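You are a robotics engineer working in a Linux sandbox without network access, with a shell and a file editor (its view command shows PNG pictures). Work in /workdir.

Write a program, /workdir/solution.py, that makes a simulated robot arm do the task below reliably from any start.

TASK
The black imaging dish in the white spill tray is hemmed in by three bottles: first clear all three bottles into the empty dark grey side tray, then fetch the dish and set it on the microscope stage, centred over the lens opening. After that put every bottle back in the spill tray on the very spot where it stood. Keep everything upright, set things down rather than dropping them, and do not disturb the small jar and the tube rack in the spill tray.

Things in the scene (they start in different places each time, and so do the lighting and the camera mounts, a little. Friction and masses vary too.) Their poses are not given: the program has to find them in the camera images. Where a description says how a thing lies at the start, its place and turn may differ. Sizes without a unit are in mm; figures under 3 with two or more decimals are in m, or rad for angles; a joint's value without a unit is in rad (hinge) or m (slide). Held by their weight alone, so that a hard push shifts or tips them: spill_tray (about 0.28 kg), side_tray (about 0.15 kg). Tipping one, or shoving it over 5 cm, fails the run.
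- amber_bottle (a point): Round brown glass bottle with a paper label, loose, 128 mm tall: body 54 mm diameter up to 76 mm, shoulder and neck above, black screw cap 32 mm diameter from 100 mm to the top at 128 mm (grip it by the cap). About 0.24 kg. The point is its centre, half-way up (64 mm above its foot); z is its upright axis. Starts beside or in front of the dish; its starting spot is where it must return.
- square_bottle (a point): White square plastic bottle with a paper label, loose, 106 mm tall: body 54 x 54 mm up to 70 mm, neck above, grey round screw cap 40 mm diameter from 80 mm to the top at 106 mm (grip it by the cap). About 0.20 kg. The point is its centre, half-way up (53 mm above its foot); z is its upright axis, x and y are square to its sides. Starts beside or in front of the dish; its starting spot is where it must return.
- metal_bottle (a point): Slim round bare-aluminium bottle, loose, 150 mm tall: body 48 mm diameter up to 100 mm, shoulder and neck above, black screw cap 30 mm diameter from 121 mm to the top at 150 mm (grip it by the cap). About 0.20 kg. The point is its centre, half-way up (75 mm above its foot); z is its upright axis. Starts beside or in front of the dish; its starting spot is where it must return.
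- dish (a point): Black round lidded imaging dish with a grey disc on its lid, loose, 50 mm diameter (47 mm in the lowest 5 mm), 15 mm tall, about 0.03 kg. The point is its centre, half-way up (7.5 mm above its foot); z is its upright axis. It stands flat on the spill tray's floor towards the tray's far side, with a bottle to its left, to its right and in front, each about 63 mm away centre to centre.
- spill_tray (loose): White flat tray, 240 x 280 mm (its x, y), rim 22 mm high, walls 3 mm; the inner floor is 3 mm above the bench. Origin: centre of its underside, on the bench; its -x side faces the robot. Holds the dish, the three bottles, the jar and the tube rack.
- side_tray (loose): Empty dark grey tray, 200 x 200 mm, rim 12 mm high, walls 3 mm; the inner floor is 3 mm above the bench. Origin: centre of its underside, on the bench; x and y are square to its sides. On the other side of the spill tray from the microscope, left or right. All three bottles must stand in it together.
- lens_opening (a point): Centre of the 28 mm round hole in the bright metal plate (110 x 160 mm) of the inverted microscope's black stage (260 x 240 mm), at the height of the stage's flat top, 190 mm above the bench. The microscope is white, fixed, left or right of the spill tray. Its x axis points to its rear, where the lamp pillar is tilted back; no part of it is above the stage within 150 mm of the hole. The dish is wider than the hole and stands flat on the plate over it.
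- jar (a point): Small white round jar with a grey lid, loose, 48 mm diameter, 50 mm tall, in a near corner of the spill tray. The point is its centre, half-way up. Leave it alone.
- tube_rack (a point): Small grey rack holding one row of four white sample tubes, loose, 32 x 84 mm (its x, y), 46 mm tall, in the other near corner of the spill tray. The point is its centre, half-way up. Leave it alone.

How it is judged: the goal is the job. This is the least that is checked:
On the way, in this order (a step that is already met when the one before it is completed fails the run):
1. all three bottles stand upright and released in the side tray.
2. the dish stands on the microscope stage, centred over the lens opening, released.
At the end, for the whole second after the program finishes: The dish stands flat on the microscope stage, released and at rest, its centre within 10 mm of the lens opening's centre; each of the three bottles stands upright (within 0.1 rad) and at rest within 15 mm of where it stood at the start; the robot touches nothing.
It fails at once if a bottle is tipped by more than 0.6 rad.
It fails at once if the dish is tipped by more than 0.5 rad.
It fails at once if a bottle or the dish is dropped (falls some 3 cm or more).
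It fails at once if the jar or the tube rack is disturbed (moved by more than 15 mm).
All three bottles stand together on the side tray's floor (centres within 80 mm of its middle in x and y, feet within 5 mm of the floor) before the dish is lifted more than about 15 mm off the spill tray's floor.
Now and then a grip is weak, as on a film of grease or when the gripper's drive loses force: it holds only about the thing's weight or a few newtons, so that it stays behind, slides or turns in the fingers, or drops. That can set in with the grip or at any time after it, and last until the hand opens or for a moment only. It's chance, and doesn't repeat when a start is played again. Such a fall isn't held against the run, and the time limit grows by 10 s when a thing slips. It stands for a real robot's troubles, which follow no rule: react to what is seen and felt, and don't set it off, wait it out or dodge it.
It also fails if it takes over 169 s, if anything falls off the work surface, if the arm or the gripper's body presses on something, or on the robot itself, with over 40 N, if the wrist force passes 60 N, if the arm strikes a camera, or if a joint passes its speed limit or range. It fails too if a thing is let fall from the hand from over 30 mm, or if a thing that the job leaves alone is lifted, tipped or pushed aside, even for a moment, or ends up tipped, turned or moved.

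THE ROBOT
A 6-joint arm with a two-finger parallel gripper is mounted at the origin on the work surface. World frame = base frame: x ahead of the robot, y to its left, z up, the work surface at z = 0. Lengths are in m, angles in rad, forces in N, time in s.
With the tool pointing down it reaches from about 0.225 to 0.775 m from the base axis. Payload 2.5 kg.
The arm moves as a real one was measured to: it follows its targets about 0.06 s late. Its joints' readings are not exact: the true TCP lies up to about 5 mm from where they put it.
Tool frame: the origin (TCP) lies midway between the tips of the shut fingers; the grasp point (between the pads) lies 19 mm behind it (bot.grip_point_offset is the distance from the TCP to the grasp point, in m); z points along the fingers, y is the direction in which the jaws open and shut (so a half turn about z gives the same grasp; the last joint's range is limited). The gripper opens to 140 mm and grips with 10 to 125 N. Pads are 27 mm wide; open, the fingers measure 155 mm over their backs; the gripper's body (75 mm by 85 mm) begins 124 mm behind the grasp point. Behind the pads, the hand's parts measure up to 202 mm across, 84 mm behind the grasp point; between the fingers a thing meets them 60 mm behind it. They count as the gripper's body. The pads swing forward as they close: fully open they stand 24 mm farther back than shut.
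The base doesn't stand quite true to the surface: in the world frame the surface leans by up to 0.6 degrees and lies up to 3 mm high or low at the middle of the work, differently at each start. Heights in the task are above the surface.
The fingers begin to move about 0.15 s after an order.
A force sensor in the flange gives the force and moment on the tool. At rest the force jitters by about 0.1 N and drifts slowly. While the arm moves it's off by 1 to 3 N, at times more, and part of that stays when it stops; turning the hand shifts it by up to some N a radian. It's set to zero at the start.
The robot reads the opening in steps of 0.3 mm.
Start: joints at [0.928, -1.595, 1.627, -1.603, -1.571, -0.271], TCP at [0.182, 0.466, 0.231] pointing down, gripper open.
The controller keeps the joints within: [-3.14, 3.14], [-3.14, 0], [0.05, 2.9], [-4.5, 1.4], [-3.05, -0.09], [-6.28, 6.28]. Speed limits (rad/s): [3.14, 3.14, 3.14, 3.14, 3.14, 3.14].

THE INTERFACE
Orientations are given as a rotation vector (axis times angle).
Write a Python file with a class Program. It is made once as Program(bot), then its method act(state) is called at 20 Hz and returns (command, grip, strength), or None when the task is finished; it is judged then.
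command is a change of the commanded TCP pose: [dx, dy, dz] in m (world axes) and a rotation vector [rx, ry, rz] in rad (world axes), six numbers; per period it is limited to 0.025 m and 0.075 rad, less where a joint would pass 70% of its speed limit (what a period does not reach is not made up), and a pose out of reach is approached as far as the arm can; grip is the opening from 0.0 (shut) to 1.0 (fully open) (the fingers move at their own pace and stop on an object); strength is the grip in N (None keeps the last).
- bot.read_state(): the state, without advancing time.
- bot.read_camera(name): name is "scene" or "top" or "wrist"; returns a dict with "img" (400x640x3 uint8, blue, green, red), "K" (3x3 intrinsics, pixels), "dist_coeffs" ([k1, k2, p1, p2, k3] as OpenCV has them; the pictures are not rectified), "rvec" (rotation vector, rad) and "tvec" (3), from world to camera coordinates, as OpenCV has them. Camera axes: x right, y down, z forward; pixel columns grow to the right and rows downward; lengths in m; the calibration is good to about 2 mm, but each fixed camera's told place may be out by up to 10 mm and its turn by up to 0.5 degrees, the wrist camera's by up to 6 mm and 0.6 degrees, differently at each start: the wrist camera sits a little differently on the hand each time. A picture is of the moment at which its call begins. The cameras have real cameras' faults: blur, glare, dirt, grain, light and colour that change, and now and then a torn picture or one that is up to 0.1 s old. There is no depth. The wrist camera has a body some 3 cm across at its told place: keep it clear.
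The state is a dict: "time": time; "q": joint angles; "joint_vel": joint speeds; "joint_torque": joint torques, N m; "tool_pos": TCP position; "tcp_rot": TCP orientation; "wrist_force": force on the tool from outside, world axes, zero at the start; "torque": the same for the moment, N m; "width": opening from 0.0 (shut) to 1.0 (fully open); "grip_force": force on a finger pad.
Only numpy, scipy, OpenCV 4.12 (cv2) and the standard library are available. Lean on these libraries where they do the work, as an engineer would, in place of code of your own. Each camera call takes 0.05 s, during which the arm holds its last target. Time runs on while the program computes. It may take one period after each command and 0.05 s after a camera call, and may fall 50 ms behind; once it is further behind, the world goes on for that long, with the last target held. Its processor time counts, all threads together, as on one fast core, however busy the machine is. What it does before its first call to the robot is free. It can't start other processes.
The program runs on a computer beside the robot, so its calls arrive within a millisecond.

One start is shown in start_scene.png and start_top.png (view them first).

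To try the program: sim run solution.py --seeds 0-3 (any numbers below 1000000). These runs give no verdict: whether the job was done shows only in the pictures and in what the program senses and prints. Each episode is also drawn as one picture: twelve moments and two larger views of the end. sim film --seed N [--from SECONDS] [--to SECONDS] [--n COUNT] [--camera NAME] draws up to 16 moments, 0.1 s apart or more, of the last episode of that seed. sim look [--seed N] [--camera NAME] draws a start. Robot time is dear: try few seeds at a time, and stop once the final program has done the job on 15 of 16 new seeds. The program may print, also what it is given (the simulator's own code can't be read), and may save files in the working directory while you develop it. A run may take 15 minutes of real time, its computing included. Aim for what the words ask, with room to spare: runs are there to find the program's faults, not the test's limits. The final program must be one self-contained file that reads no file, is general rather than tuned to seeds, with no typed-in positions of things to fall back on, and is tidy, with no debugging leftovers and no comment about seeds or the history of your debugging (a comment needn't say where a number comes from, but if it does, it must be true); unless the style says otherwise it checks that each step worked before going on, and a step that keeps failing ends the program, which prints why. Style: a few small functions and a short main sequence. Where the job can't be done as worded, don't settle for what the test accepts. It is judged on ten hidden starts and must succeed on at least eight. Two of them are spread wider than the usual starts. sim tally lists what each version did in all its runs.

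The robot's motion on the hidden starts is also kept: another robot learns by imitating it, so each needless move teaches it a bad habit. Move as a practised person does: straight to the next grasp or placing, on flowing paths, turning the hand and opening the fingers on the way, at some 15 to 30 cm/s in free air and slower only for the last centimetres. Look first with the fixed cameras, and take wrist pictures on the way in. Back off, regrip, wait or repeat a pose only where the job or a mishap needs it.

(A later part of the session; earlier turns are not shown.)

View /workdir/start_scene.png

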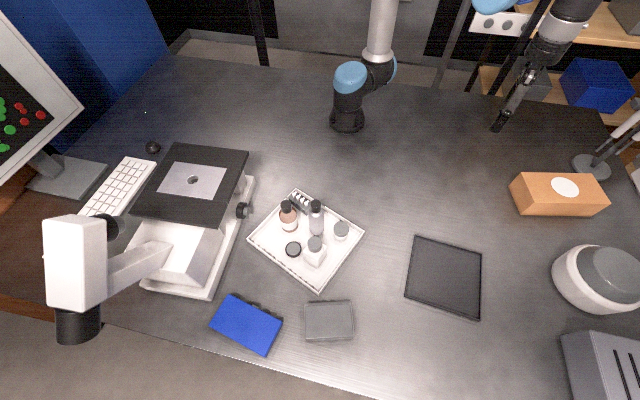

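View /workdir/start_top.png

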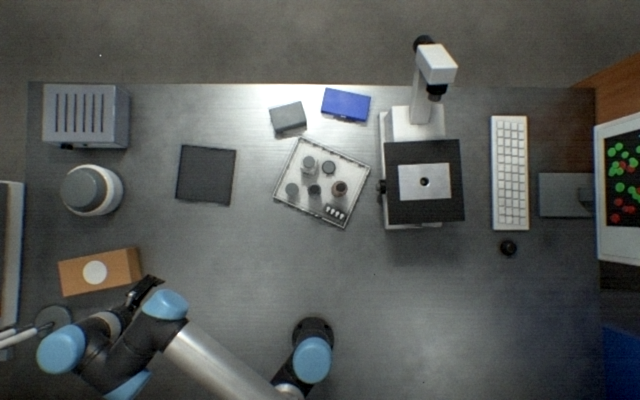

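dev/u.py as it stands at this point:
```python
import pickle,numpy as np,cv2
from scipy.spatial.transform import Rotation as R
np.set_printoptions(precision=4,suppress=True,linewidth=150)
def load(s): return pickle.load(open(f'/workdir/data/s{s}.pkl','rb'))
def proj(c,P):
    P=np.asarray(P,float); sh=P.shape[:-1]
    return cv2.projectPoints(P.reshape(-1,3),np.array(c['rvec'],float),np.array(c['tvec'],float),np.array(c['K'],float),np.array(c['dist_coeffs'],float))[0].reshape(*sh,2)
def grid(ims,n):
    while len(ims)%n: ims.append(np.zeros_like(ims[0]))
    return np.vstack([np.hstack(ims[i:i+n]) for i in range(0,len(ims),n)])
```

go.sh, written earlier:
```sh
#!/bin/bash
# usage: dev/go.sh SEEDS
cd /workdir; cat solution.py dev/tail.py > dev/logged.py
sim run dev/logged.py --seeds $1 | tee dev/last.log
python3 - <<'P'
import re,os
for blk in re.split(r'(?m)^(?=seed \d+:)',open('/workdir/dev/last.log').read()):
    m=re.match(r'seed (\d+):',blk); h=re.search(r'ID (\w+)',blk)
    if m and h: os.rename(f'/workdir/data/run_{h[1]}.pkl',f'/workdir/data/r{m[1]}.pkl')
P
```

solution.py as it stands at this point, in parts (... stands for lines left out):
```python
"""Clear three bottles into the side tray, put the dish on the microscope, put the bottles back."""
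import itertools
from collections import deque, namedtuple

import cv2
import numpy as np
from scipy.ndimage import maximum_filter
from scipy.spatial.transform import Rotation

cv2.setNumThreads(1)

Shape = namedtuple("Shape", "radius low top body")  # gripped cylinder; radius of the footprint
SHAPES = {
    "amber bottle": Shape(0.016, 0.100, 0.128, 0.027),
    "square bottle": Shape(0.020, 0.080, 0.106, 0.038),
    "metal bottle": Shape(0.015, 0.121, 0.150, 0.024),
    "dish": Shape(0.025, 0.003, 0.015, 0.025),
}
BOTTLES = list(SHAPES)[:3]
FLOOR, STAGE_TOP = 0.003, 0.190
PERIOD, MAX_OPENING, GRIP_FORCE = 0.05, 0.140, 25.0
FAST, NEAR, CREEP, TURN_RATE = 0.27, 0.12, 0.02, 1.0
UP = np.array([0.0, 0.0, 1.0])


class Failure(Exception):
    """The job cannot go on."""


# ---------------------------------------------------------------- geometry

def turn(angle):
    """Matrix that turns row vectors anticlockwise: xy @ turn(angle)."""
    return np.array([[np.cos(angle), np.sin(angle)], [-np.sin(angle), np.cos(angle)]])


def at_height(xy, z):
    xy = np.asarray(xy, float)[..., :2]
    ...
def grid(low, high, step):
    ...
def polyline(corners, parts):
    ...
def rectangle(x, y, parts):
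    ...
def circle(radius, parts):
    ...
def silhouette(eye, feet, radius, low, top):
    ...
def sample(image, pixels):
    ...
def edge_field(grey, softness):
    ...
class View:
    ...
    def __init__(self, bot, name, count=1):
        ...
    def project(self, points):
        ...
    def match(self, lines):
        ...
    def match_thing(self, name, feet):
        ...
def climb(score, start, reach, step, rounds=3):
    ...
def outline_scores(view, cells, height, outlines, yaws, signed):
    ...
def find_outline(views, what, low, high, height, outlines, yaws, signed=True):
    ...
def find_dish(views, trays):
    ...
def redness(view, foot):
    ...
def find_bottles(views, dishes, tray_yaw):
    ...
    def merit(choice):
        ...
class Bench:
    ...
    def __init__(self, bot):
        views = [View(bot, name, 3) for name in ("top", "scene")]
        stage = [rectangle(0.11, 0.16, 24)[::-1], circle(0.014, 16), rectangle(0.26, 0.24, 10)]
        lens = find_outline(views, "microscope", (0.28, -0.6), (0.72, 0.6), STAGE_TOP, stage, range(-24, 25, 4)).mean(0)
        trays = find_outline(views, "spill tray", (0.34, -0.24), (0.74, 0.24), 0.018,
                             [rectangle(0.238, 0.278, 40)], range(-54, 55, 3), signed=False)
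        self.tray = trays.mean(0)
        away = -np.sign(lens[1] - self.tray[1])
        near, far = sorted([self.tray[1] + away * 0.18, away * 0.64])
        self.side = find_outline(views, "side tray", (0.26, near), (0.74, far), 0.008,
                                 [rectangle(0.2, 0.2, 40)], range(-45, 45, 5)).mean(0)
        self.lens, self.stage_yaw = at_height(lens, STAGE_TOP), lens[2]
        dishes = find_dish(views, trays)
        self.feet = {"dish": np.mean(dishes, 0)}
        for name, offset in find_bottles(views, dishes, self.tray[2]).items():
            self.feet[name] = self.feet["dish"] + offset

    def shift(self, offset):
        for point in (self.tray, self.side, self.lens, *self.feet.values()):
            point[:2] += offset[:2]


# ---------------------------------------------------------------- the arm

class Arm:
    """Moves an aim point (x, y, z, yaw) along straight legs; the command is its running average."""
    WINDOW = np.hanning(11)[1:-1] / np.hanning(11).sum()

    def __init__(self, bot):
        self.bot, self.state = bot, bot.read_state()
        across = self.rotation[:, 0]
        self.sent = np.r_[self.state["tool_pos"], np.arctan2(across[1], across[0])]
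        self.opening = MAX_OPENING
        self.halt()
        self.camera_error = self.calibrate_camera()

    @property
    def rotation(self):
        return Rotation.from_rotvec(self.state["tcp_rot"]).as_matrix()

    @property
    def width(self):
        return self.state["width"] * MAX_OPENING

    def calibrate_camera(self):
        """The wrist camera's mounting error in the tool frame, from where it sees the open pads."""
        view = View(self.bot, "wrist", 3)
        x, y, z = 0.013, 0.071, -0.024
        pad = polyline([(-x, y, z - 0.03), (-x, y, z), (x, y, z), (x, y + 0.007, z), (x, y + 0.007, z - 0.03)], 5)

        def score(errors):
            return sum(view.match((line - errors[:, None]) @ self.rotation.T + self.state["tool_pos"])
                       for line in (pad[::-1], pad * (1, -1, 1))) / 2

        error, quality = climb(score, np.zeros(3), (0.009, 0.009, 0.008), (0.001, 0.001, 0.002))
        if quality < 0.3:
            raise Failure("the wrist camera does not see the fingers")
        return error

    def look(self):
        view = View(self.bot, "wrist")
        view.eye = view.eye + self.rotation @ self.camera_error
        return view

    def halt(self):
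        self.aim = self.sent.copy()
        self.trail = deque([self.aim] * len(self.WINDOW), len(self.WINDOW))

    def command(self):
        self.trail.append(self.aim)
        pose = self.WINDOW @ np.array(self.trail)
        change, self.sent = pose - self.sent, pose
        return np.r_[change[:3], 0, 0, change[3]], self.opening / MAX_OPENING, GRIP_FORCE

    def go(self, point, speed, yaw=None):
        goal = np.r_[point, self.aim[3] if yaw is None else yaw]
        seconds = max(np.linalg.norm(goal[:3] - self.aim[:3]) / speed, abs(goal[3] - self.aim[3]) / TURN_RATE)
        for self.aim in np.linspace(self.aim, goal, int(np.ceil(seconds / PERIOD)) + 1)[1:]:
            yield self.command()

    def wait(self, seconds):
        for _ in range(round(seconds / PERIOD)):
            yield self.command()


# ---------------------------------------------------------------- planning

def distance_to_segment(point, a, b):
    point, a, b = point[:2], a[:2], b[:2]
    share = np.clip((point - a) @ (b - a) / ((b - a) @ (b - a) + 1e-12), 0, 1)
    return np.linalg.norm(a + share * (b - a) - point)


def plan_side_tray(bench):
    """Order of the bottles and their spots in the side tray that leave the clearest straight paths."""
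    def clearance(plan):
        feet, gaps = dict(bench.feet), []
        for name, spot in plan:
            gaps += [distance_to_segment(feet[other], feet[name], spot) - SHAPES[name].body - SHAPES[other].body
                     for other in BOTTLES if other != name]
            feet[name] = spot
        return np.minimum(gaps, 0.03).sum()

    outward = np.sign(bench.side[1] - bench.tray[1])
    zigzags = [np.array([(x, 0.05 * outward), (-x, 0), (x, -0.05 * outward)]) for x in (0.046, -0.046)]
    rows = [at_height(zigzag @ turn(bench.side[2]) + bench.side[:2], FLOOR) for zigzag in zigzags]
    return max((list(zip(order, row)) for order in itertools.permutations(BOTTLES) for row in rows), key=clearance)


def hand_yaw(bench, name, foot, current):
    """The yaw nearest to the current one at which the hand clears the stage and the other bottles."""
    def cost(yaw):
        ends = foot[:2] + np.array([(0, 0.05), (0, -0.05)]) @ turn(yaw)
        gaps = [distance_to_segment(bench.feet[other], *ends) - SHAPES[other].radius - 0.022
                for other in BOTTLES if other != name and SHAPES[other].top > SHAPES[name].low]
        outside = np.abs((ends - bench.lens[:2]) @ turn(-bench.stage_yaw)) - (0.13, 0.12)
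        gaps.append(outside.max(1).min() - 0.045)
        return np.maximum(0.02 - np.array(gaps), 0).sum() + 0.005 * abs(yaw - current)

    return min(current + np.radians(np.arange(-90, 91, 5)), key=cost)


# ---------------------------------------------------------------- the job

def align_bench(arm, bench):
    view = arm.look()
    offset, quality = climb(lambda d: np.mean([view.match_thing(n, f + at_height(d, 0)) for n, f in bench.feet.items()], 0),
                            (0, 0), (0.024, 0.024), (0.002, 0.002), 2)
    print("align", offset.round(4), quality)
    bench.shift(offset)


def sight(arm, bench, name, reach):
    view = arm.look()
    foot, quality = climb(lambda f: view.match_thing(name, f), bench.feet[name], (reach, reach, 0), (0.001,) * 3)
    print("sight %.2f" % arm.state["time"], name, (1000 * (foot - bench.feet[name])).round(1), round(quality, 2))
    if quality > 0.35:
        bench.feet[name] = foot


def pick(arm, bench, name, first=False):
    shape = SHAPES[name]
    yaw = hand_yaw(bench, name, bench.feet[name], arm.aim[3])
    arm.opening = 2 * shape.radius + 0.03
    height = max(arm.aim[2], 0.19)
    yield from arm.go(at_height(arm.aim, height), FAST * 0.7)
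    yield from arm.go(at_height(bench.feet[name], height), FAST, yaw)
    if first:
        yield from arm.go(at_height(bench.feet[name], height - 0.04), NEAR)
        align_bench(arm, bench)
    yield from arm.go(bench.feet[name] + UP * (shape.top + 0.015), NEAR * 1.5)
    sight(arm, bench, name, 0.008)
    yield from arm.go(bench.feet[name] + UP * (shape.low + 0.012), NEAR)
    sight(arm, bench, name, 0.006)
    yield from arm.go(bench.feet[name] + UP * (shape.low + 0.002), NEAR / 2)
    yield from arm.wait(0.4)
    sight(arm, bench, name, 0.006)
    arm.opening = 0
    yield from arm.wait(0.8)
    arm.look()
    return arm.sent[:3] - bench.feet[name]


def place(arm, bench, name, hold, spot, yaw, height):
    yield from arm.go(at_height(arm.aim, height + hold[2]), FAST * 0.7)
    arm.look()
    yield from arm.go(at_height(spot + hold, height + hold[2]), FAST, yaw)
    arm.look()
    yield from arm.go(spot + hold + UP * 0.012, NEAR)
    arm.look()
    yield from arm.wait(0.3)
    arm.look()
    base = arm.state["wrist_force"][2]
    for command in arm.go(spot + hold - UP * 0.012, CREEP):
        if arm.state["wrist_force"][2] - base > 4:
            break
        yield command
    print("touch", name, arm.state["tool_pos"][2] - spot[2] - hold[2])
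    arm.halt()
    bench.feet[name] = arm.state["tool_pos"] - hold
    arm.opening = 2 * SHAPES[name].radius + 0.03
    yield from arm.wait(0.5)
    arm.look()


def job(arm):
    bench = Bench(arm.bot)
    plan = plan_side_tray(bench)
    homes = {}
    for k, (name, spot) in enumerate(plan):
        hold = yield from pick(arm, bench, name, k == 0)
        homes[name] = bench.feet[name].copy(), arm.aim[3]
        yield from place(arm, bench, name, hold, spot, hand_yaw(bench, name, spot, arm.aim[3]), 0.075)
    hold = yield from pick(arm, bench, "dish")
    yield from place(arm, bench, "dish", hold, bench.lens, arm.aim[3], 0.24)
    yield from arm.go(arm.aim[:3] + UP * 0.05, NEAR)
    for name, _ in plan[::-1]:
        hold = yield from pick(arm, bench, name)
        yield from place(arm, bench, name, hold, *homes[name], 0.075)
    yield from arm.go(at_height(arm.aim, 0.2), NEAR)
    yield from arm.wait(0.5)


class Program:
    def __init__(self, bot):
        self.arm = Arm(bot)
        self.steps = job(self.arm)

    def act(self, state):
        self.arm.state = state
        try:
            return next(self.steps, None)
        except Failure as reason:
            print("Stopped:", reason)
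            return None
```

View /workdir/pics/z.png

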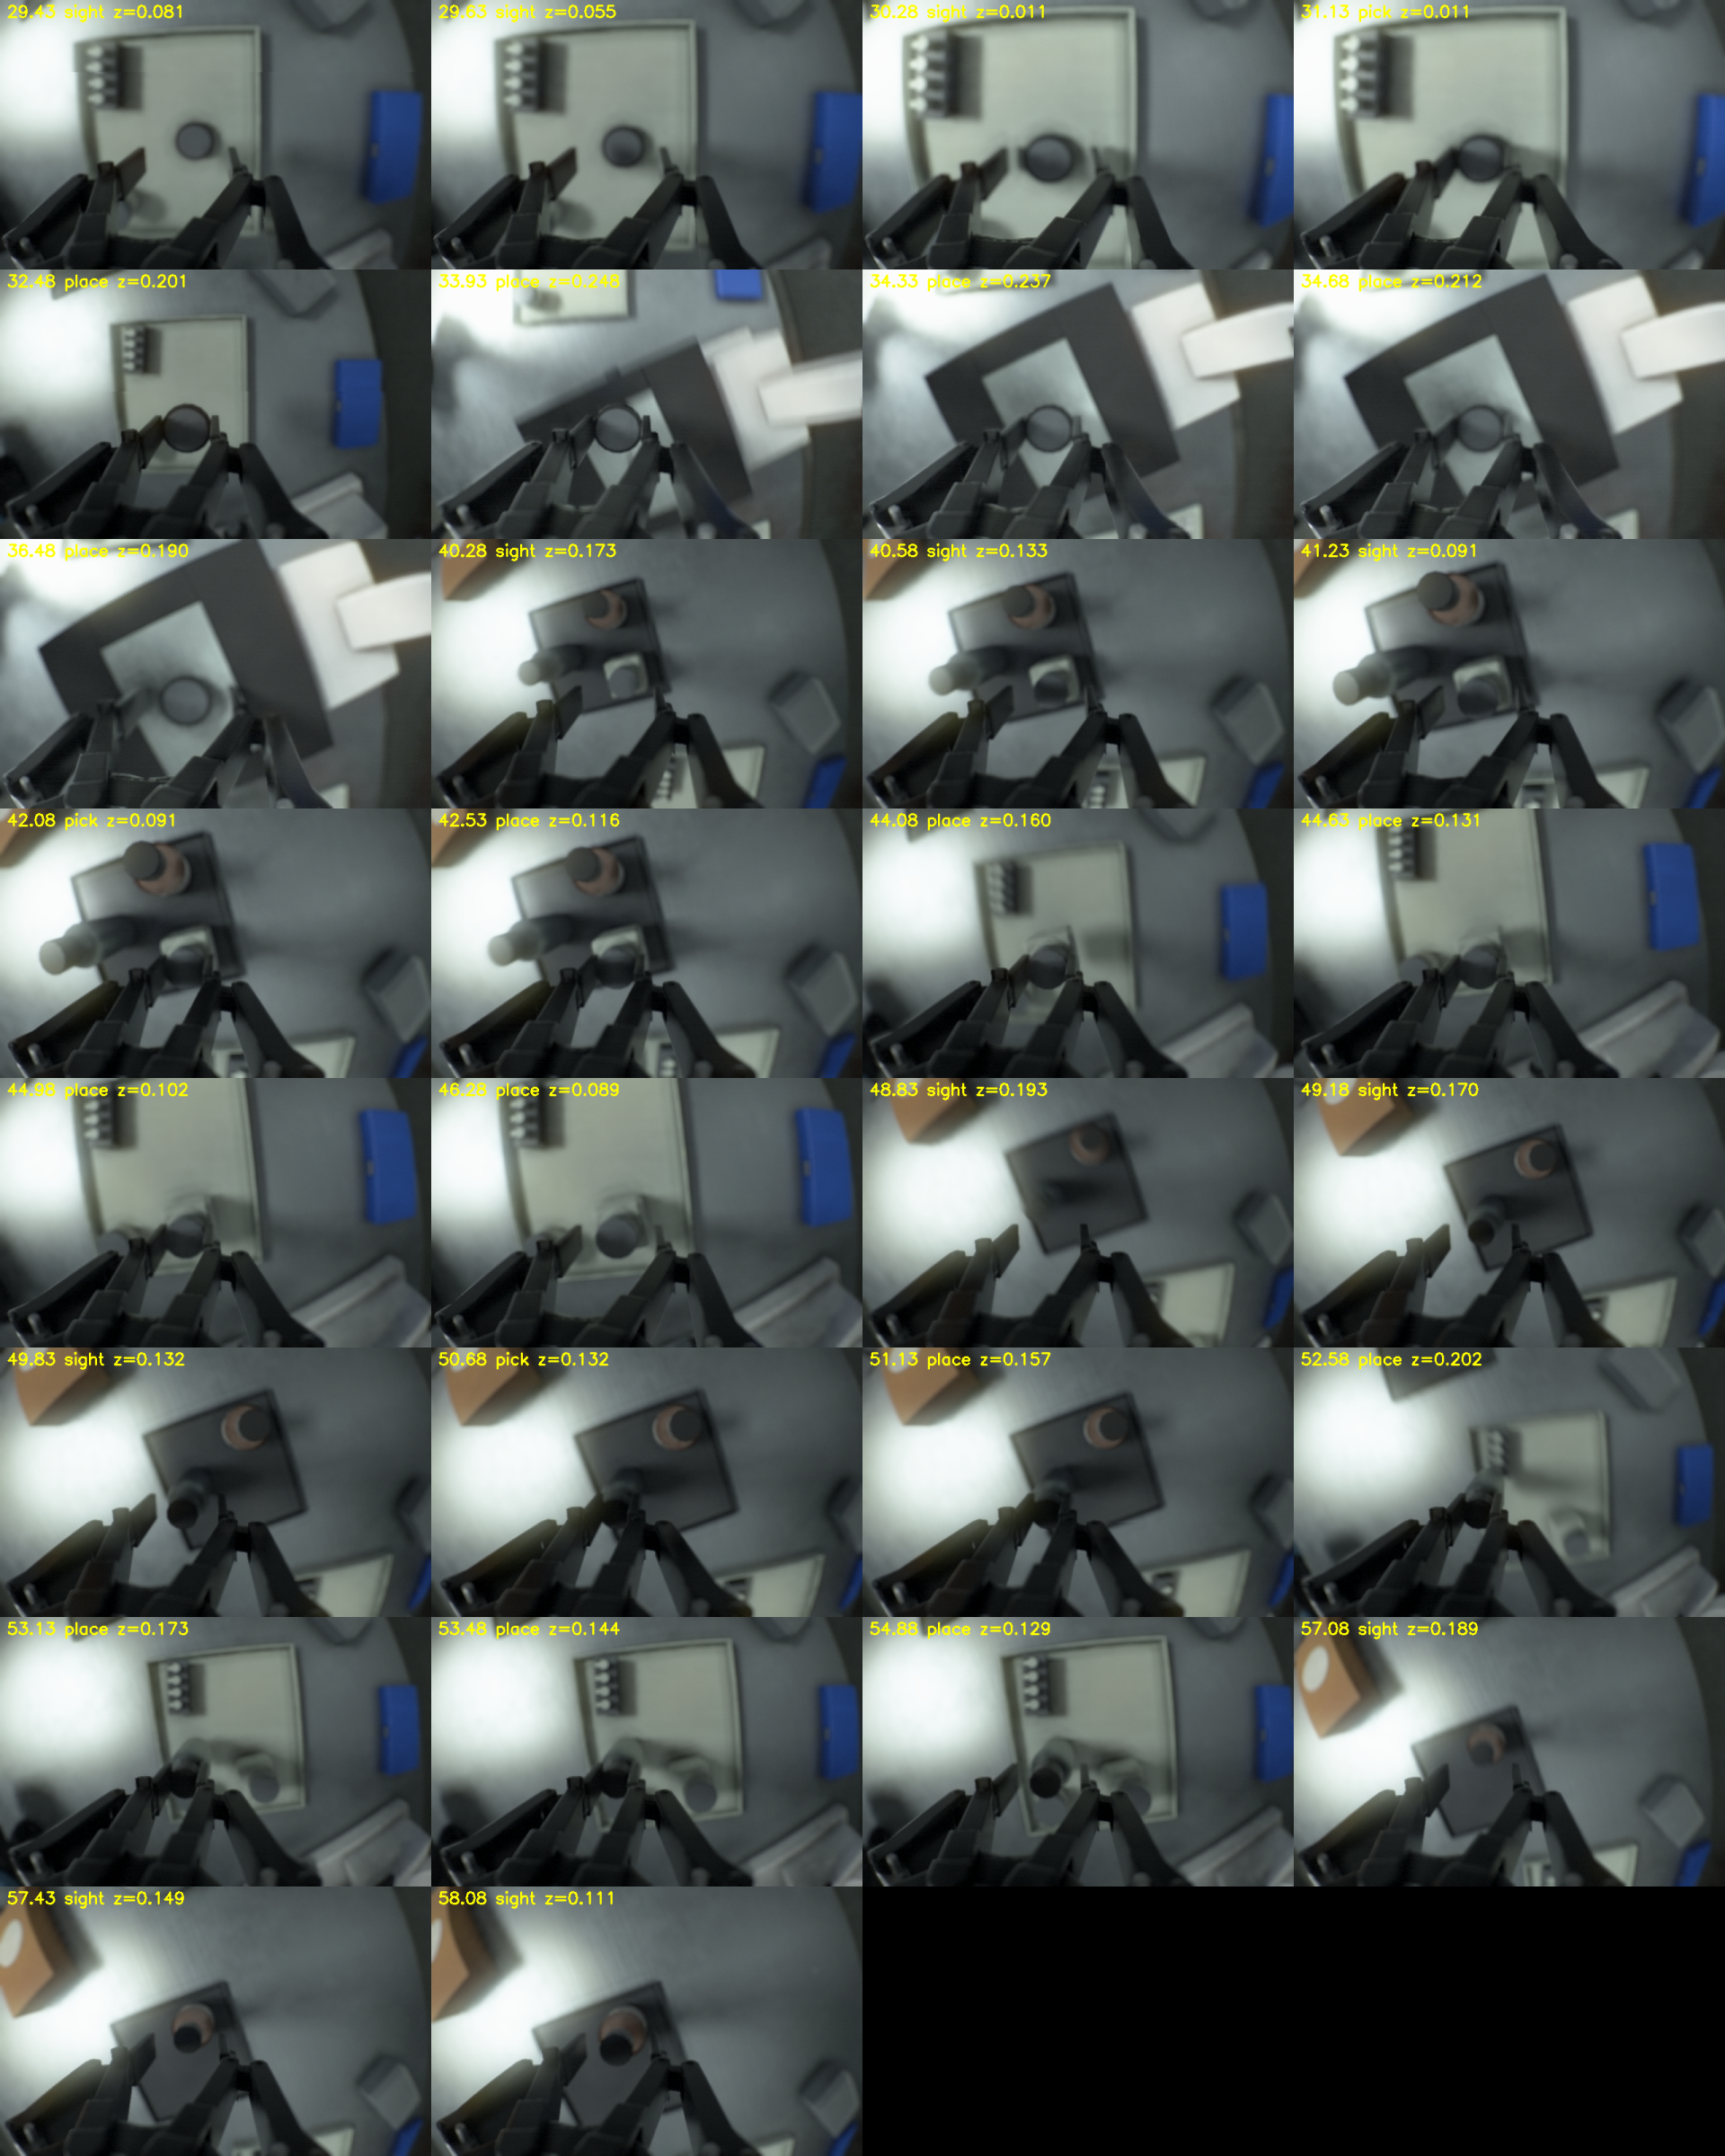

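```bash
cd /workdir; cat > dev/t6.py <<'E'
import sys,time; sys.path[:0]=['dev','.']
from u import *
import solution as S
class B:
    def __init__(s,d): s.d=d; s.k=0
    def read_state(s): return s.d['state']
    def read_camera(s,n): s.k+=1; return s.d['cams'][n][s.k%3]
for s in (0,2,6,8,11,21,23):
    b=B(load(s)); a=S.Arm(b); be=S.Bench(b); v=a.look()
    def sc(p,line):
        c,sn=np.cos(p[:,2:3]),np.sin(p[:,2:3])
        return v.match(np.stack([p[:,:1]+c*line[:,0]-sn*line[:,1],p[:,1:2]+sn*line[:,0]+c*line[:,1],p[:,3:4]+0*line[:,0]],-1))
    pl=S.rectangle(.11,.16,10)[::-1]
    p,q=S.climb(lambda p:sc(p,pl),np.r_[be.lens[:2],be.stage_yaw,.19],(.018,.018,.05,0),(.002,.002,.015,1))
    h,qh=S.climb(lambda p:sc(p,S.circle(.014,20)),p,(.006,.006,0,0),(.001,.001,1,1))
    g,qg=S.climb(lambda p:sc(p,S.rectangle(.26,.24,10)),p,(.006,.006,0,0),(.001,.001,1,1))
    print(s,(p[:2]-be.lens[:2])*1e3,p[2]-be.stage_yaw,q,'hole',(h-p)[:2]*1e3,qh,'stage',(g-p)[:2]*1e3,qg)
d=pickle.load(open('data/r1.pkl','rb'))
W=[x for x in d['shots'] if x[0]=='wrist']
class B2:
    def read_camera(s,n): return s.c
a=S.Arm(B(load(1))); a.bot=B2()
ims=[]
for t,n in ((4.58,0),(9.63,0),(58.08,0),(12.93,2),(17.98,2),(49.83,2),(21.48,1),(41.23,1),(46.28,1),(30.28,3),(36.48,3),(31.13,3)):
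    _,st,c,_=min(W,key=lambda w:abs(w[1]['time']-t)); a.bot.c=c; a.state=st; v=a.look()
    name=list(S.SHAPES)[n]; sh=S.SHAPES[name]
    f0=st['tool_pos']-S.UP*(sh.low+.001)
    f,q=S.climb(lambda f:v.match_thing(name,f),f0,(.008,.008,0),(.001,)*3)
    print(t,name,(f-f0)@a.rotation*1e3,q)
    u,w=v.project(f+S.UP*sh.low).astype(int)
    im=cv2.resize(cv2.normalize(v.image[w-65:w+45,u-55:u+55],None,0,255,cv2.NORM_MINMAX),None,fx=3,fy=3,interpolation=cv2.INTER_CUBIC)
    for p in v.project(S.silhouette(v.eye,f,*sh[:3])): cv2.circle(im,tuple(np.int32((p-(u-55,w-65)+.5)*3)),1,(0,0,255),-1)
    ims.append(im)
cv2.imwrite('pics/z.png',grid(ims,6))
E
python3 dev/t6.py
```

View /workdir/pics/z.png

```text
0 [10.   -6.32] 0.006000000000000005 0.70649683 hole [ 1.32 -0.6 ] 0.94757533 stage [-6.56  2.4 ] 0.52692133
2 [ 10.  -10.8] -0.026999999999999996 0.7333799 hole [0.44 0.44] 0.897426 stage [-7.12  1.4 ] 0.48860493
6 [10.32 -4.88] -0.0366 0.905199 hole [-1.   -0.24] 0.899265 stage [-3.84  4.32] 0.40157458
8 [-4.88 -0.8 ] 0.0 0.7597533 hole [2.24 0.  ] 0.9252035 stage [-3.08  0.6 ] 0.53674567
11 [9.12 5.52] -0.006000000000000005 0.97108704 hole [-0.84 -0.24] 0.93880945 stage [-1.4  -1.16] 0.5805363
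21 [ 3.12 -6.32] 0.018600000000000005 0.82340705 hole [-0.6  -1.76] 0.963353 stage [-5.84 -1.76] 0.5453903
23 [ 4.   -4.48] -0.006000000000000005 0.49592885 hole [1.6 2. ] 0.9528216 stage [-6.64  1.76] 0.26678732
4.58 amber bottle [ 2.1486  3.1979 -0.0009] 0.46724552
9.63 amber bottle [-0.0872 -0.2236  0.    ] 0.59691095
58.08 amber bottle [ 3.0315  1.6086 -0.0008] 0.5431062
12.93 metal bottle [-0.8698  0.0816  0.    ] 0.5966169
17.98 metal bottle [-2.1301 -1.0585  0.    ] 0.61798096
49.83 metal bottle [ 2.0347  0.9239 -0.0005] 0.6442243
21.48 square bottle [ 2.1181  1.5783 -0.0004] 0.65767044
41.23 square bottle [ 3.7889  2.2675 -0.0009] 0.49216604
46.28 square bottle [5.2324 3.0688 0.0001] 0.6701508
30.28 dish [ 1.778   0.5219 -0.0002] 0.7274872
36.48 dish [-1.6693 -0.7204 -0.    ] 0.6511261
31.13 dish [ 1.7566 -0.2637  0.    ] 0.6106427
```

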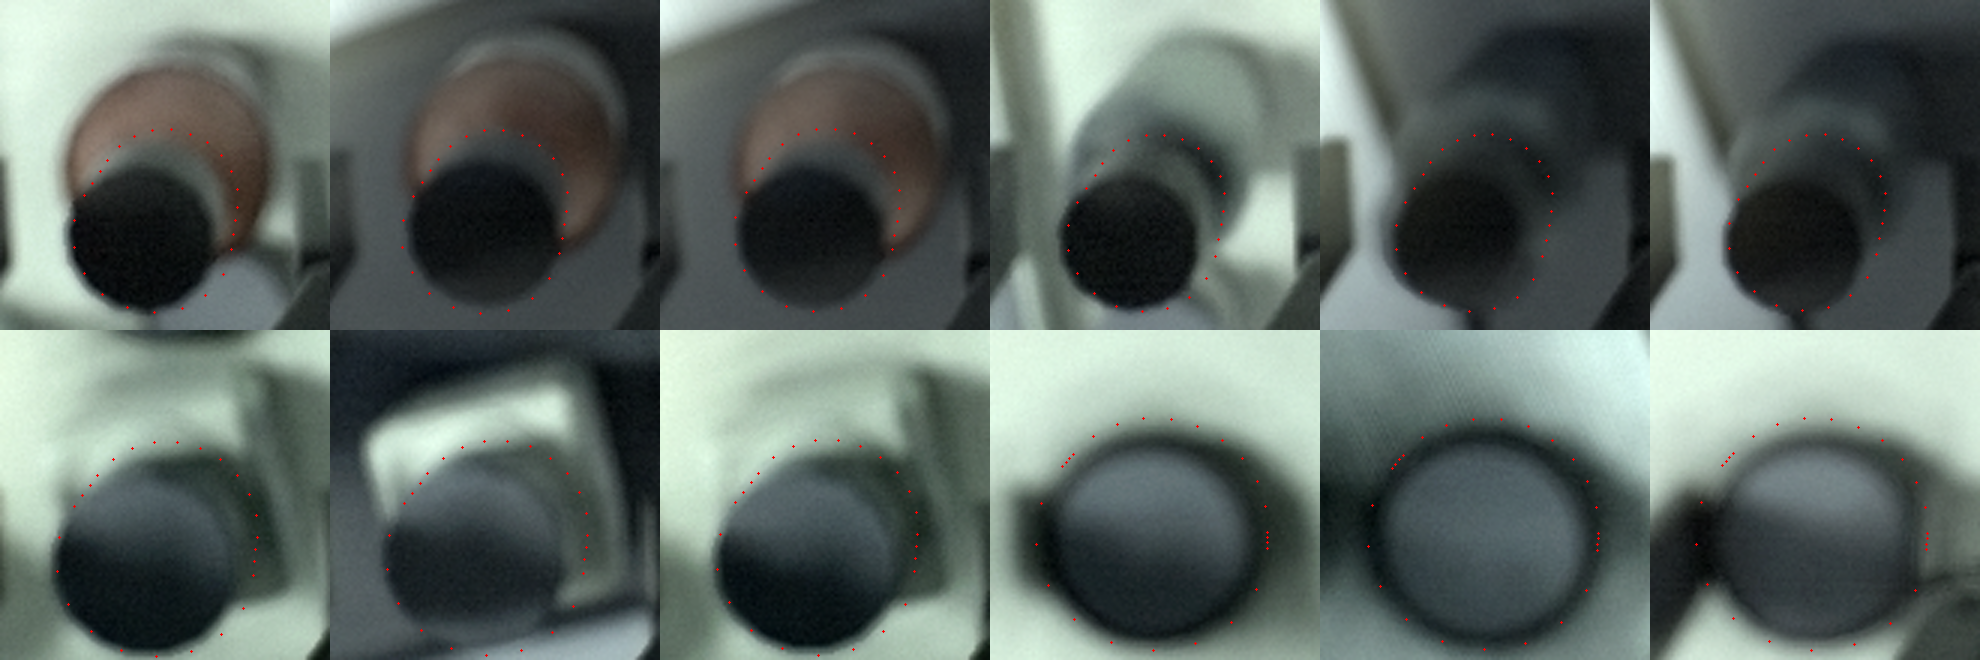

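```bash
cd /workdir; python3 - <<'E'
s=open('solution.py').read()
head=s[:s.index('# ---------------------------------------------------------------- the arm')]
head=head.replace("from scipy.ndimage import maximum_filter\n","from scipy.ndimage import maximum_filter\nfrom scipy.spatial import ConvexHull\n")
head=head.replace('''PERIOD, MAX_OPENING, GRIP_FORCE = 0.05, 0.140, 25.0
FAST, NEAR, CREEP, TURN_RATE = 0.27, 0.12, 0.02, 1.0
''','''CARRY_HEIGHT = 0.072  # of a carried thing's foot: above the rims, the jar and the rack
PERIOD, MAX_OPENING, GRIP_FORCE, TIGHT_GRIP = 0.05, 0.140, 25.0, 80.0
FAST, RISE, NEAR, CREEP, TURN_RATE = 0.27, 0.2, 0.07, 0.02, 1.0
TRIES = 4
''')
head=head.replace('''

# ---------------------------------------------------------------- geometry''','''

class Mishap(Exception):
    """A step went wrong and can be tried again."""


# ---------------------------------------------------------------- geometry''',1)
head=head.replace('''        self.lens, self.stage_yaw = at_height(lens, STAGE_TOP), lens[2]
''','''        self.lens, self.stage_yaw = at_height(lens, STAGE_TOP), lens[2]
        self.aligned = False
''')
head=head[:head.index('    def shift(self')]+'''    def stage_gap(self, points):
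        return (abs((points[..., :2] - self.lens[:2]) @ turn(-self.stage_yaw)) - (0.13, 0.12)).max(-1)

    def bottle_gaps(self, points, but):
        """For each other bottle: how far the points lie outside its footprint, and its shape."""
        return [(np.linalg.norm((points - self.feet[name])[..., :2], axis=-1) - SHAPES[name].body, SHAPES[name])
                for name in BOTTLES if name != but]


# ---------------------------------------------------------------- the wrist camera

def align_bench(view, bench):
    """Remove the fixed cameras' common error by matching the dish and the bottles as a group."""
    def score(shifts):
        return np.mean([view.match_thing(name, foot + at_height(shifts, 0)) for name, foot in bench.feet.items()], 0)

    shift, quality = climb(score, (0, 0), (0.024, 0.024), (0.002, 0.002), rounds=2)
    if quality > 0.2:
        for point in (bench.tray, bench.side, bench.lens, *bench.feet.values()):
            point[:2] += shift
        bench.aligned = True


def sight(view, bench, name, reach):
    """Look for a thing close to where it is believed to stand; True if it is seen there."""
    foot, quality = climb(lambda feet: view.match_thing(name, feet), bench.feet[name], (reach, reach, 0), [0.0015] * 3)
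    if quality > 0.35:
        bench.feet[name] = foot
    return quality > 0.35


def sight_lens(view, bench):
    """Refine the lens opening from the outline of its plate, as the dish hides the hole."""
    plate = rectangle(0.11, 0.16, 10)[::-1] @ (1, 1j)

    def score(poses):
        line = plate * np.exp(1j * poses[:, 2:]) + (poses[:, :2] @ (1, 1j))[:, None]
        return view.match(at_height(np.stack([line.real, line.imag], -1), STAGE_TOP))

    pose, quality = climb(score, np.r_[bench.lens[:2], bench.stage_yaw], (0.016, 0.016, 0.04), (0.002, 0.002, 0.02))
    if quality > 0.25:
        bench.lens[:2], bench.stage_yaw = pose[:2], pose[2]
    return quality > 0.25


def search(view, bench, name):
    """Look widely for a lost thing, on the bench or the stage; True if it is seen standing."""
    cells = bench.feet[name][:2] + grid((-0.15, -0.15), (0.15, 0.15), 0.003).reshape(-1, 2)
    feet = at_height(cells, np.where(bench.stage_gap(cells) < 0, STAGE_TOP, FLOOR))
    feet = feet[np.all([gap > 0.015 for gap, _ in bench.bottle_gaps(feet, name)], 0)]
    scores = view.match_thing(name, feet)
    if scores.max() > 0.42:
        bench.feet[name] = feet[scores.argmax()]
    return scores.max() > 0.42


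'''
tail='''# ---------------------------------------------------------------- the arm

class Arm:
    """Moves an aim (x, y, z, yaw) along straight legs and commands its running average,
    which rounds the corners and eases the starts and stops."""
    WINDOW = np.hanning(11)[1:-1] / np.hanning(11).sum()

    def __init__(self, bot):
        self.bot, self.state = bot, bot.read_state()
        self.sent = np.r_[self.position, np.arctan2(self.rotation[1, 0], self.rotation[0, 0])]
        self.opening, self.strength = MAX_OPENING, GRIP_FORCE
        self.forces = deque([0.0], 12)
        self.halt()
        self.camera_error = self.calibrate_camera()

    @property
    def position(self):
        return np.array(self.state["tool_pos"])

    @property
    def rotation(self):
        return Rotation.from_rotvec(self.state["tcp_rot"]).as_matrix()

    @property
    def width(self):
        return self.state["width"] * MAX_OPENING

    @property
    def push(self):
        """The recent rise of the upward force on the tool."""
        return self.state["wrist_force"][2] - np.median(self.forces)

    def calibrate_camera(self):
        """The wrist camera's mounting error in the tool frame, from where it sees the open pads."""
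        view = View(self.bot, "wrist", 3)
        x, y, z = 0.013, 0.071, -0.024
        pad = polyline([(-x, y, z - 0.03), (-x, y, z), (x, y, z), (x, y + 0.007, z), (x, y + 0.007, z - 0.03)], 5)

        def score(errors):
            return sum(view.match((line - errors[:, None]) @ self.rotation.T + self.position)
                       for line in (pad[::-1], pad * (1, -1, 1))) / 2

        error, quality = climb(score, np.zeros(3), (0.009, 0.009, 0.008), (0.001, 0.001, 0.002))
        if quality < 0.3:
            raise Failure("the wrist camera does not see the fingers")
        return error

    def look(self, count=1):
        view = View(self.bot, "wrist", count)
        view.eye = view.eye + self.rotation @ self.camera_error
        return view

    def halt(self):
        """Stay where the hand is now."""
        self.aim = np.r_[self.position, self.sent[3]]
        self.trail = deque([self.aim] * len(self.WINDOW), len(self.WINDOW))

    def command(self):
        self.forces.append(self.state["wrist_force"][2])
        self.trail.append(self.aim)
        pose = self.WINDOW @ np.array(self.trail)
        change = np.clip(pose - self.sent, -0.024, 0.024) if False else pose - self.sent
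        change *= min(1, 0.024 / (np.linalg.norm(change[:3]) + 1e-9))
        self.sent = self.sent + change
        return np.r_[change[:3], 0, 0, change[3]], self.opening / MAX_OPENING, self.strength

    def go(self, point, speed, yaw=None, least=0.0):
        goal = np.r_[point, self.aim[3] if yaw is None else yaw]
        seconds = max(np.linalg.norm(goal[:3] - self.aim[:3]) / speed, abs(goal[3] - self.aim[3]) / TURN_RATE, least)
        for self.aim in np.linspace(self.aim, goal, int(np.ceil(seconds / PERIOD - 0.2)) + 1)[1:]:
            yield self.command()

    def travel(self, corners, yaw):
        """Rise to the first corner, then pass through the others while turning to yaw."""
        yield from self.go(corners[0], RISE)
        run = np.cumsum(np.linalg.norm(np.diff(corners, axis=0), axis=1) + 1e-9)
        for corner, angle in zip(corners[1:], self.aim[3] + (yaw - self.aim[3]) * run / run[-1]):
            yield from self.go(corner, FAST, angle)

    def wait(self, seconds):
        for _ in range(round(seconds / PERIOD)):
            yield self.command()


def until(condition, moves):
    """Run moves, but stop as soon as condition() holds; True if it did."""
    for command in moves:
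        yield command
        if condition():
            return True
    return False


# ---------------------------------------------------------------- planning

def plan_side_tray(bench):
    """The order of the bottles, with spots in the side tray, that leaves the clearest straight paths."""
    def clearance(plan):
        feet, gaps = dict(bench.feet), []
        for name, spot in plan:
            path = np.linspace(feet[name], at_height(bench.side, FLOOR) + spot, 40)
            gaps += [np.linalg.norm(path - feet[other], axis=1).min() - SHAPES[name].body - SHAPES[other].body
                     for other in BOTTLES if other != name]
            feet[name] = path[-1]
        return np.minimum(gaps, 0.03).sum()

    outward = 0.05 * np.sign(bench.side[1] - bench.tray[1])
    zigzags = [at_height([(x, outward), (-x, 0), (x, -outward)] @ turn(bench.side[2]), 0) for x in (0.044, -0.044)]
    return max((list(zip(order, spots)) for order in itertools.permutations(BOTTLES) for spots in zigzags), key=clearance)


def hand_yaw(bench, name, foot, current):
    """The yaw nearest to the current one at which the hand clears the stage and the other bottles."""
    def cost(yaw):
        span = at_height(np.linspace((0, -0.05), (0, 0.05), 11) @ turn(yaw), 0) + foot
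        gaps = [gap.min() + shape.body - shape.radius - 0.022 for gap, shape in bench.bottle_gaps(span, name)]
        if foot[2] < STAGE_TOP / 2:
            gaps.append(bench.stage_gap(span).min() - 0.04)
        return np.maximum(0.02 - np.array(gaps), 0).sum() + 0.005 * abs(yaw - current)

    return min(current + np.radians(np.arange(-90, 91, 5)), key=cost)


def route(bench, name, start, end, radius):
    """Corners of the lowest taut path from start to end, straight in plan, on which a body of
    this radius passes over the stage and the bottles."""
    path = np.linspace(start, end, 41)
    obstacles = [(bench.stage_gap(path) - 0.035, STAGE_TOP + 0.03)]
    obstacles += [(gap - 0.008, FLOOR + shape.top + 0.025) for gap, shape in bench.bottle_gaps(path, name)]
    for gap, height in obstacles:
        if name != "dish" and max(start[2], end[2]) < 0.1:  # a low carry may start or end close beside a neighbour
            radius_here = min(radius, gap[0] - 0.002, gap[-1] - 0.002)
        else:
            radius_here = radius
        path[:, 2] = np.maximum(path[:, 2], maximum_filter(gap < radius_here, 3) * height)
    profile = np.vstack([np.c_[np.linspace(0, 1, 41), path[:, 2]], (0, -1), (1, -1)])
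    return path[np.sort(ConvexHull(profile).vertices)[:-2]]


# ---------------------------------------------------------------- handling

def approach(arm, bench, name):
    """Bring the open fingers down round a thing, sighting it on the way."""
    shape, opening = SHAPES[name], 2 * SHAPES[name].radius + 0.03
    start = at_height(arm.aim, arm.aim[2])
    above = bench.feet[name] + UP * (shape.top + 0.04) if bench.aligned else at_height(bench.feet[name], 0.23)
    if bench.aligned:
        arm.opening = opening
    if name == "dish":
        above[2] = max(above[2], 0.09)
    yield from arm.travel(route(bench, name, start, above, 0.06), hand_yaw(bench, name, bench.feet[name], arm.aim[3]))
    if not bench.aligned:
        yield from arm.go(above - UP * 0.03, NEAR, least=0.35)
        align_bench(arm.look(), bench)
        if not bench.aligned:
            raise Mishap("the wrist camera does not see the bottles")
        arm.opening = opening
    yield from arm.go(bench.feet[name] + UP * (shape.low + 0.022), RISE, least=0.4)
    seen = sight(arm.look(), bench, name, 0.009)
    if name == "dish":
        yield from arm.go(bench.feet[name] + UP * 0.006, NEAR)
        if (yield from touch_down(arm, bench.feet[name] - UP * 0.012)):
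            bench.feet[name][2] = arm.position[2] + 0.006
        yield from arm.go(bench.feet[name] + UP * 0.001, NEAR)
    else:
        yield from arm.go(bench.feet[name] + UP * (shape.low + 0.002), NEAR)
    yield from arm.wait(0.25)
    if not (sight(arm.look(), bench, name, 0.006) or seen):
        raise Mishap(f"the {name} is not where it was")
    if np.linalg.norm((bench.feet[name] - arm.aim[:3])[:2]) > 0.005:
        yield from arm.go(at_height(bench.feet[name], arm.aim[2]), NEAR)
        yield from arm.wait(0.25)


def touch_down(arm, lowest):
    """Creep down until the surface is felt; True if it was."""
    felt = yield from until(lambda: arm.push > 3.5, arm.go(lowest, CREEP))
    if felt:
        arm.halt()
    return felt


def grip(arm, bench, name):
    """Close the fingers; returns the TCP's offset from the thing's foot, in the hand's plan frame."""
    arm.opening, arm.strength = 0.0, GRIP_FORCE
    yield from until(lambda: arm.state["grip_force"] > 0.7 * GRIP_FORCE, arm.wait(0.8))
    yield from arm.wait(0.05)
    if not holding(arm, name):
        raise Mishap(f"the fingers did not close on the {name}")
    offset = arm.position - bench.feet[name]
    return offset[:2] @ turn(arm.aim[3])[0], offset[2]


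def holding(arm, name):
    return abs(arm.width - 2 * SHAPES[name].radius + 0.001) < 0.005


def carry(arm, bench, name, spot, yaw, hold):
    """Lift a held thing and lower it until it stands on spot."""
    offset = at_height(hold[0] * turn(yaw)[0], hold[1])
    start = at_height(arm.aim, max(CARRY_HEIGHT, bench.feet[name][2] + 0.03))
    above = at_height(spot, max(CARRY_HEIGHT, spot[2] + 0.045))
    corners = route(bench, name, start, above + at_height(offset, 0), SHAPES[name].body if name != "dish" else 0.045)
    yield from arm.travel(corners + UP * offset[2], yaw)
    if name == "dish":
        yield from arm.go(spot + offset + UP * 0.02, NEAR, least=0.4)
        if not (sight_lens(arm.look(), bench) or sight_lens(arm.look(), bench)):
            raise Failure("cannot see the plate of the stage")
    else:
        yield from arm.go(spot + offset + UP * 0.03, RISE * 0.75)
    yield from arm.go(spot + offset + UP * 0.006, NEAR)
    arm.look()
    yield from touch_down(arm, spot + offset - UP * 0.016)
    bench.feet[name] = arm.position - offset


def watch_grip(arm, bench, name, moves):
    """Run moves, tightening the grip if it weakens and stopping if the thing is lost."""
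    for command in moves:
        yield command
        if not holding(arm, name):
            bench.feet[name] = at_height(arm.position, bench.feet[name][2])
            arm.halt()
            raise Mishap(f"the {name} slipped out of the fingers")
        if arm.push > 12:
            arm.halt()
            bench.feet[name] = at_height(arm.position, bench.feet[name][2])
            return
        if arm.state["grip_force"] < 0.75 * GRIP_FORCE:
            arm.strength = TIGHT_GRIP


def release(arm, bench, name):
    """Let go and rise off the thing; True if it is seen standing."""
    arm.opening = 2 * SHAPES[name].radius + 0.03
    yield from until(lambda: arm.width > 2 * SHAPES[name].radius + 0.003, arm.wait(0.6))
    clear = at_height(arm.aim, bench.feet[name][2] + SHAPES[name].top + 0.03)
    yield from arm.go(arm.aim[:3] + UP * 0.025, RISE)
    seen = sight(arm.look(), bench, name, 0.012)
    yield from arm.go(clear, RISE)
    return seen


def find_again(arm, bench, name):
    """After a mishap: let go, rise for a clear view, and find where the thing stands."""
    arm.opening = 2 * SHAPES[name].radius + 0.03
    yield from arm.wait(0.3)
    yield from arm.go(at_height(arm.aim, max(arm.aim[2], 0.24)), RISE)
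    arm.opening = MAX_OPENING
    yield from arm.wait(0.6)
    if not search(arm.look(3), bench, name):
        raise Failure(f"cannot find the {name} standing upright")


def move(arm, bench, name, spot, tolerance, yaw=None):
    """Move a thing to spot(), trying again after a mishap. Returns where it stood and the yaw it was taken at."""
    origin = None
    for _ in range(TRIES):
        try:
            yield from approach(arm, bench, name)
            origin = origin or (bench.feet[name].copy(), arm.aim[3])
            hold = yield from grip(arm, bench, name)
            end_yaw = hand_yaw(bench, name, spot(), arm.aim[3] if yaw is None else yaw)
            yield from watch_grip(arm, bench, name, carry(arm, bench, name, spot(), end_yaw, hold))
            if not (yield from release(arm, bench, name)):
                raise Mishap(f"the {name} is not seen where it was set down")
        except Mishap as mishap:
            print(f"{arm.state['time']:.1f} s: {mishap}")
            yield from find_again(arm, bench, name)
        if origin and np.linalg.norm((bench.feet[name] - spot())[:2]) < tolerance:
            return origin
    raise Failure(f"could not put the {name} in its place in {TRIES} tries")


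def job(arm):
    bench = Bench(arm.bot)
    homes = {}
    for name, offset in plan_side_tray(bench):
        homes[name] = yield from move(arm, bench, name, lambda: at_height(bench.side, FLOOR) + offset, 0.012)
    yield from move(arm, bench, "dish", lambda: bench.lens, 0.006)
    for name, (home, yaw) in reversed(homes.items()):
        yield from move(arm, bench, name, lambda: home, 0.008, yaw)
    yield from arm.wait(0.5)


class Program:
    def __init__(self, bot):
        self.arm = Arm(bot)
        self.steps = job(self.arm)

    def act(self, state):
        self.arm.state = state
        try:
            return next(self.steps, None)
        except Failure as reason:
            print("Stopped:", reason)
            return None
'''
tail=tail.replace("np.clip(pose - self.sent, -0.024, 0.024) if False else ","")
open('solution.py','w').write(head+tail)
E
cat >> dev/tail.py <<'E'

_climb=climb
_LOG=[]
def climb(score,start,*a,**k):
    r=_climb(score,start,*a,**k)
    f=_sys._getframe(1); who=f.f_code.co_name
    g=f.f_back
    arm=None
    while g and arm is None: arm=g.f_locals.get('arm'); g=g.f_back
    t=arm.state['time'] if arm else 0
    _LOG.append((t,who,f.f_locals.get('name'),np.array(start,float),r[0].copy(),float(r[1]),f.f_back.f_code.co_name))
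    return r
_save=Program.save
def _s(s):
    s.b.shots.append(('fits',None,_LOG,None)); _save(s)
    line=''
    for t,who,name,a,b,q,by in _LOG:
        if who=='calibrate_camera': continue
        line+='%.1f %s/%s (%.1f %.1f) q%.2f | '%(t,(name or who)[:5],by[:3],*((b-a)[:2]*1e3),q)
        if by=='release': print(line); line=''
    print(line)
    g=[(st['time'],st['grip_force'],r[2]) for st,r,_ in s.log if r and r[1]==0]
    print('tight:',[round(t,2) for (t,f,k),(_,_,k0) in zip(g[1:],g) if k>k0])
Program.save=_s
E
time dev/go.sh 2-5
```

```text
seed 2: stopped at 37.96 s: the force at the wrist passed 60 N (37.96 s, 0.52 s of it while the program computed)
  peaks (forces smoothed over 0.04 s; joint_speed as a share of its limit): {'wrist_N': 75.86, 'joint_speed': 0.43}
  printed:
    17.5 s: the amber bottle is not seen where it was set down
    20.5 s: the amber bottle is not where it was
seed 3: ran (30.97 s, 0.53 s of it while the program computed)
  peaks (forces smoothed over 0.04 s; joint_speed as a share of its limit): {'wrist_N': 13.39, 'joint_speed': 0.3}
  printed:
    16.4 s: the square bottle is not seen where it was set down
    20.4 s: the fingers did not close on the square bottle
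    23.9 s: the square bottle is not where it was
    27.5 s: the square bottle is not where it was
    Stopped: could not put the square bottle in its place in 4 tries
    4.0 align/app (-2.0 -2.8) q0.56 | 4.4 amber/app (0.6 1.9) q0.66 | 5.0 amber/app (0.4 1.0) q0.57 | 9.0 amber/rel (-1.5 0.6) q0.46 | 
    11.4 squar/app (-0.2 0.9) q0.52 | 12.0 squar/app (1.0 0.4) q0.52 | 16.2 squar/rel (-4.5 -10.3) q0.25 | 
    18.9 squar/app (9.4 -3.6) q0.42 | 19.5 squar/app (1.5 -2.4) q0.32 | 23.3 squar/app (0.0 -6.6) q-0.02 | 23.9 squar/app (-7.7 0.4) q-0.03 | 26.9 squar/app (8.7 2.1) q0.09 | 27.5 squar/app (5.0 -0.1) q0.04 | 
    tight: []
    ID 010751
seed 4: stopped at 29.28 s: the force at the wrist passed 60 N (29.28 s, 0.49 s of it while the program computed)
  peaks (forces smoothed over 0.04 s; joint_speed as a share of its limit): {'wrist_N': 61.3, 'joint_speed': 0.22}
seed 5: ran (22.56 s, 0.56 s of it while the program computed)
  peaks (forces smoothed over 0.04 s; joint_speed as a share of its limit): {'wrist_N': 14.52, 'joint_speed': 0.18}
  printed:
    15.8 s: the square bottle is not seen where it was set down
    19.1 s: the square bottle is not where it was
    Stopped: cannot find the square bottle standing upright
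    3.7 align/app (1.2 -3.2) q0.47 | 4.1 amber/app (0.8 -0.2) q0.68 | 4.7 amber/app (0.2 1.3) q0.59 | 8.6 amber/rel (-2.4 0.0) q0.65 | 
    11.1 squar/app (-1.1 2.8) q0.74 | 11.7 squar/app (-0.2 0.6) q0.65 | 15.6 squar/rel (11.4 -13.7) q0.32 | 
    18.5 squar/app (-10.7 7.8) q0.17 | 19.1 squar/app (-5.5 7.7) q0.17 | 
    tight: []
    ID 09f89a
seed 2 drawn, picture: /workdir/pics/film_29_2.png
seed 3 drawn, picture: /workdir/pics/film_29_3.png
seed 4 drawn, picture: /workdir/pics/film_29_4.png
seed 5 drawn, picture: /workdir/pics/film_29_5.png
4 run

real	1m24.654s
user	0m0.084s
sys	0m0.047s
```

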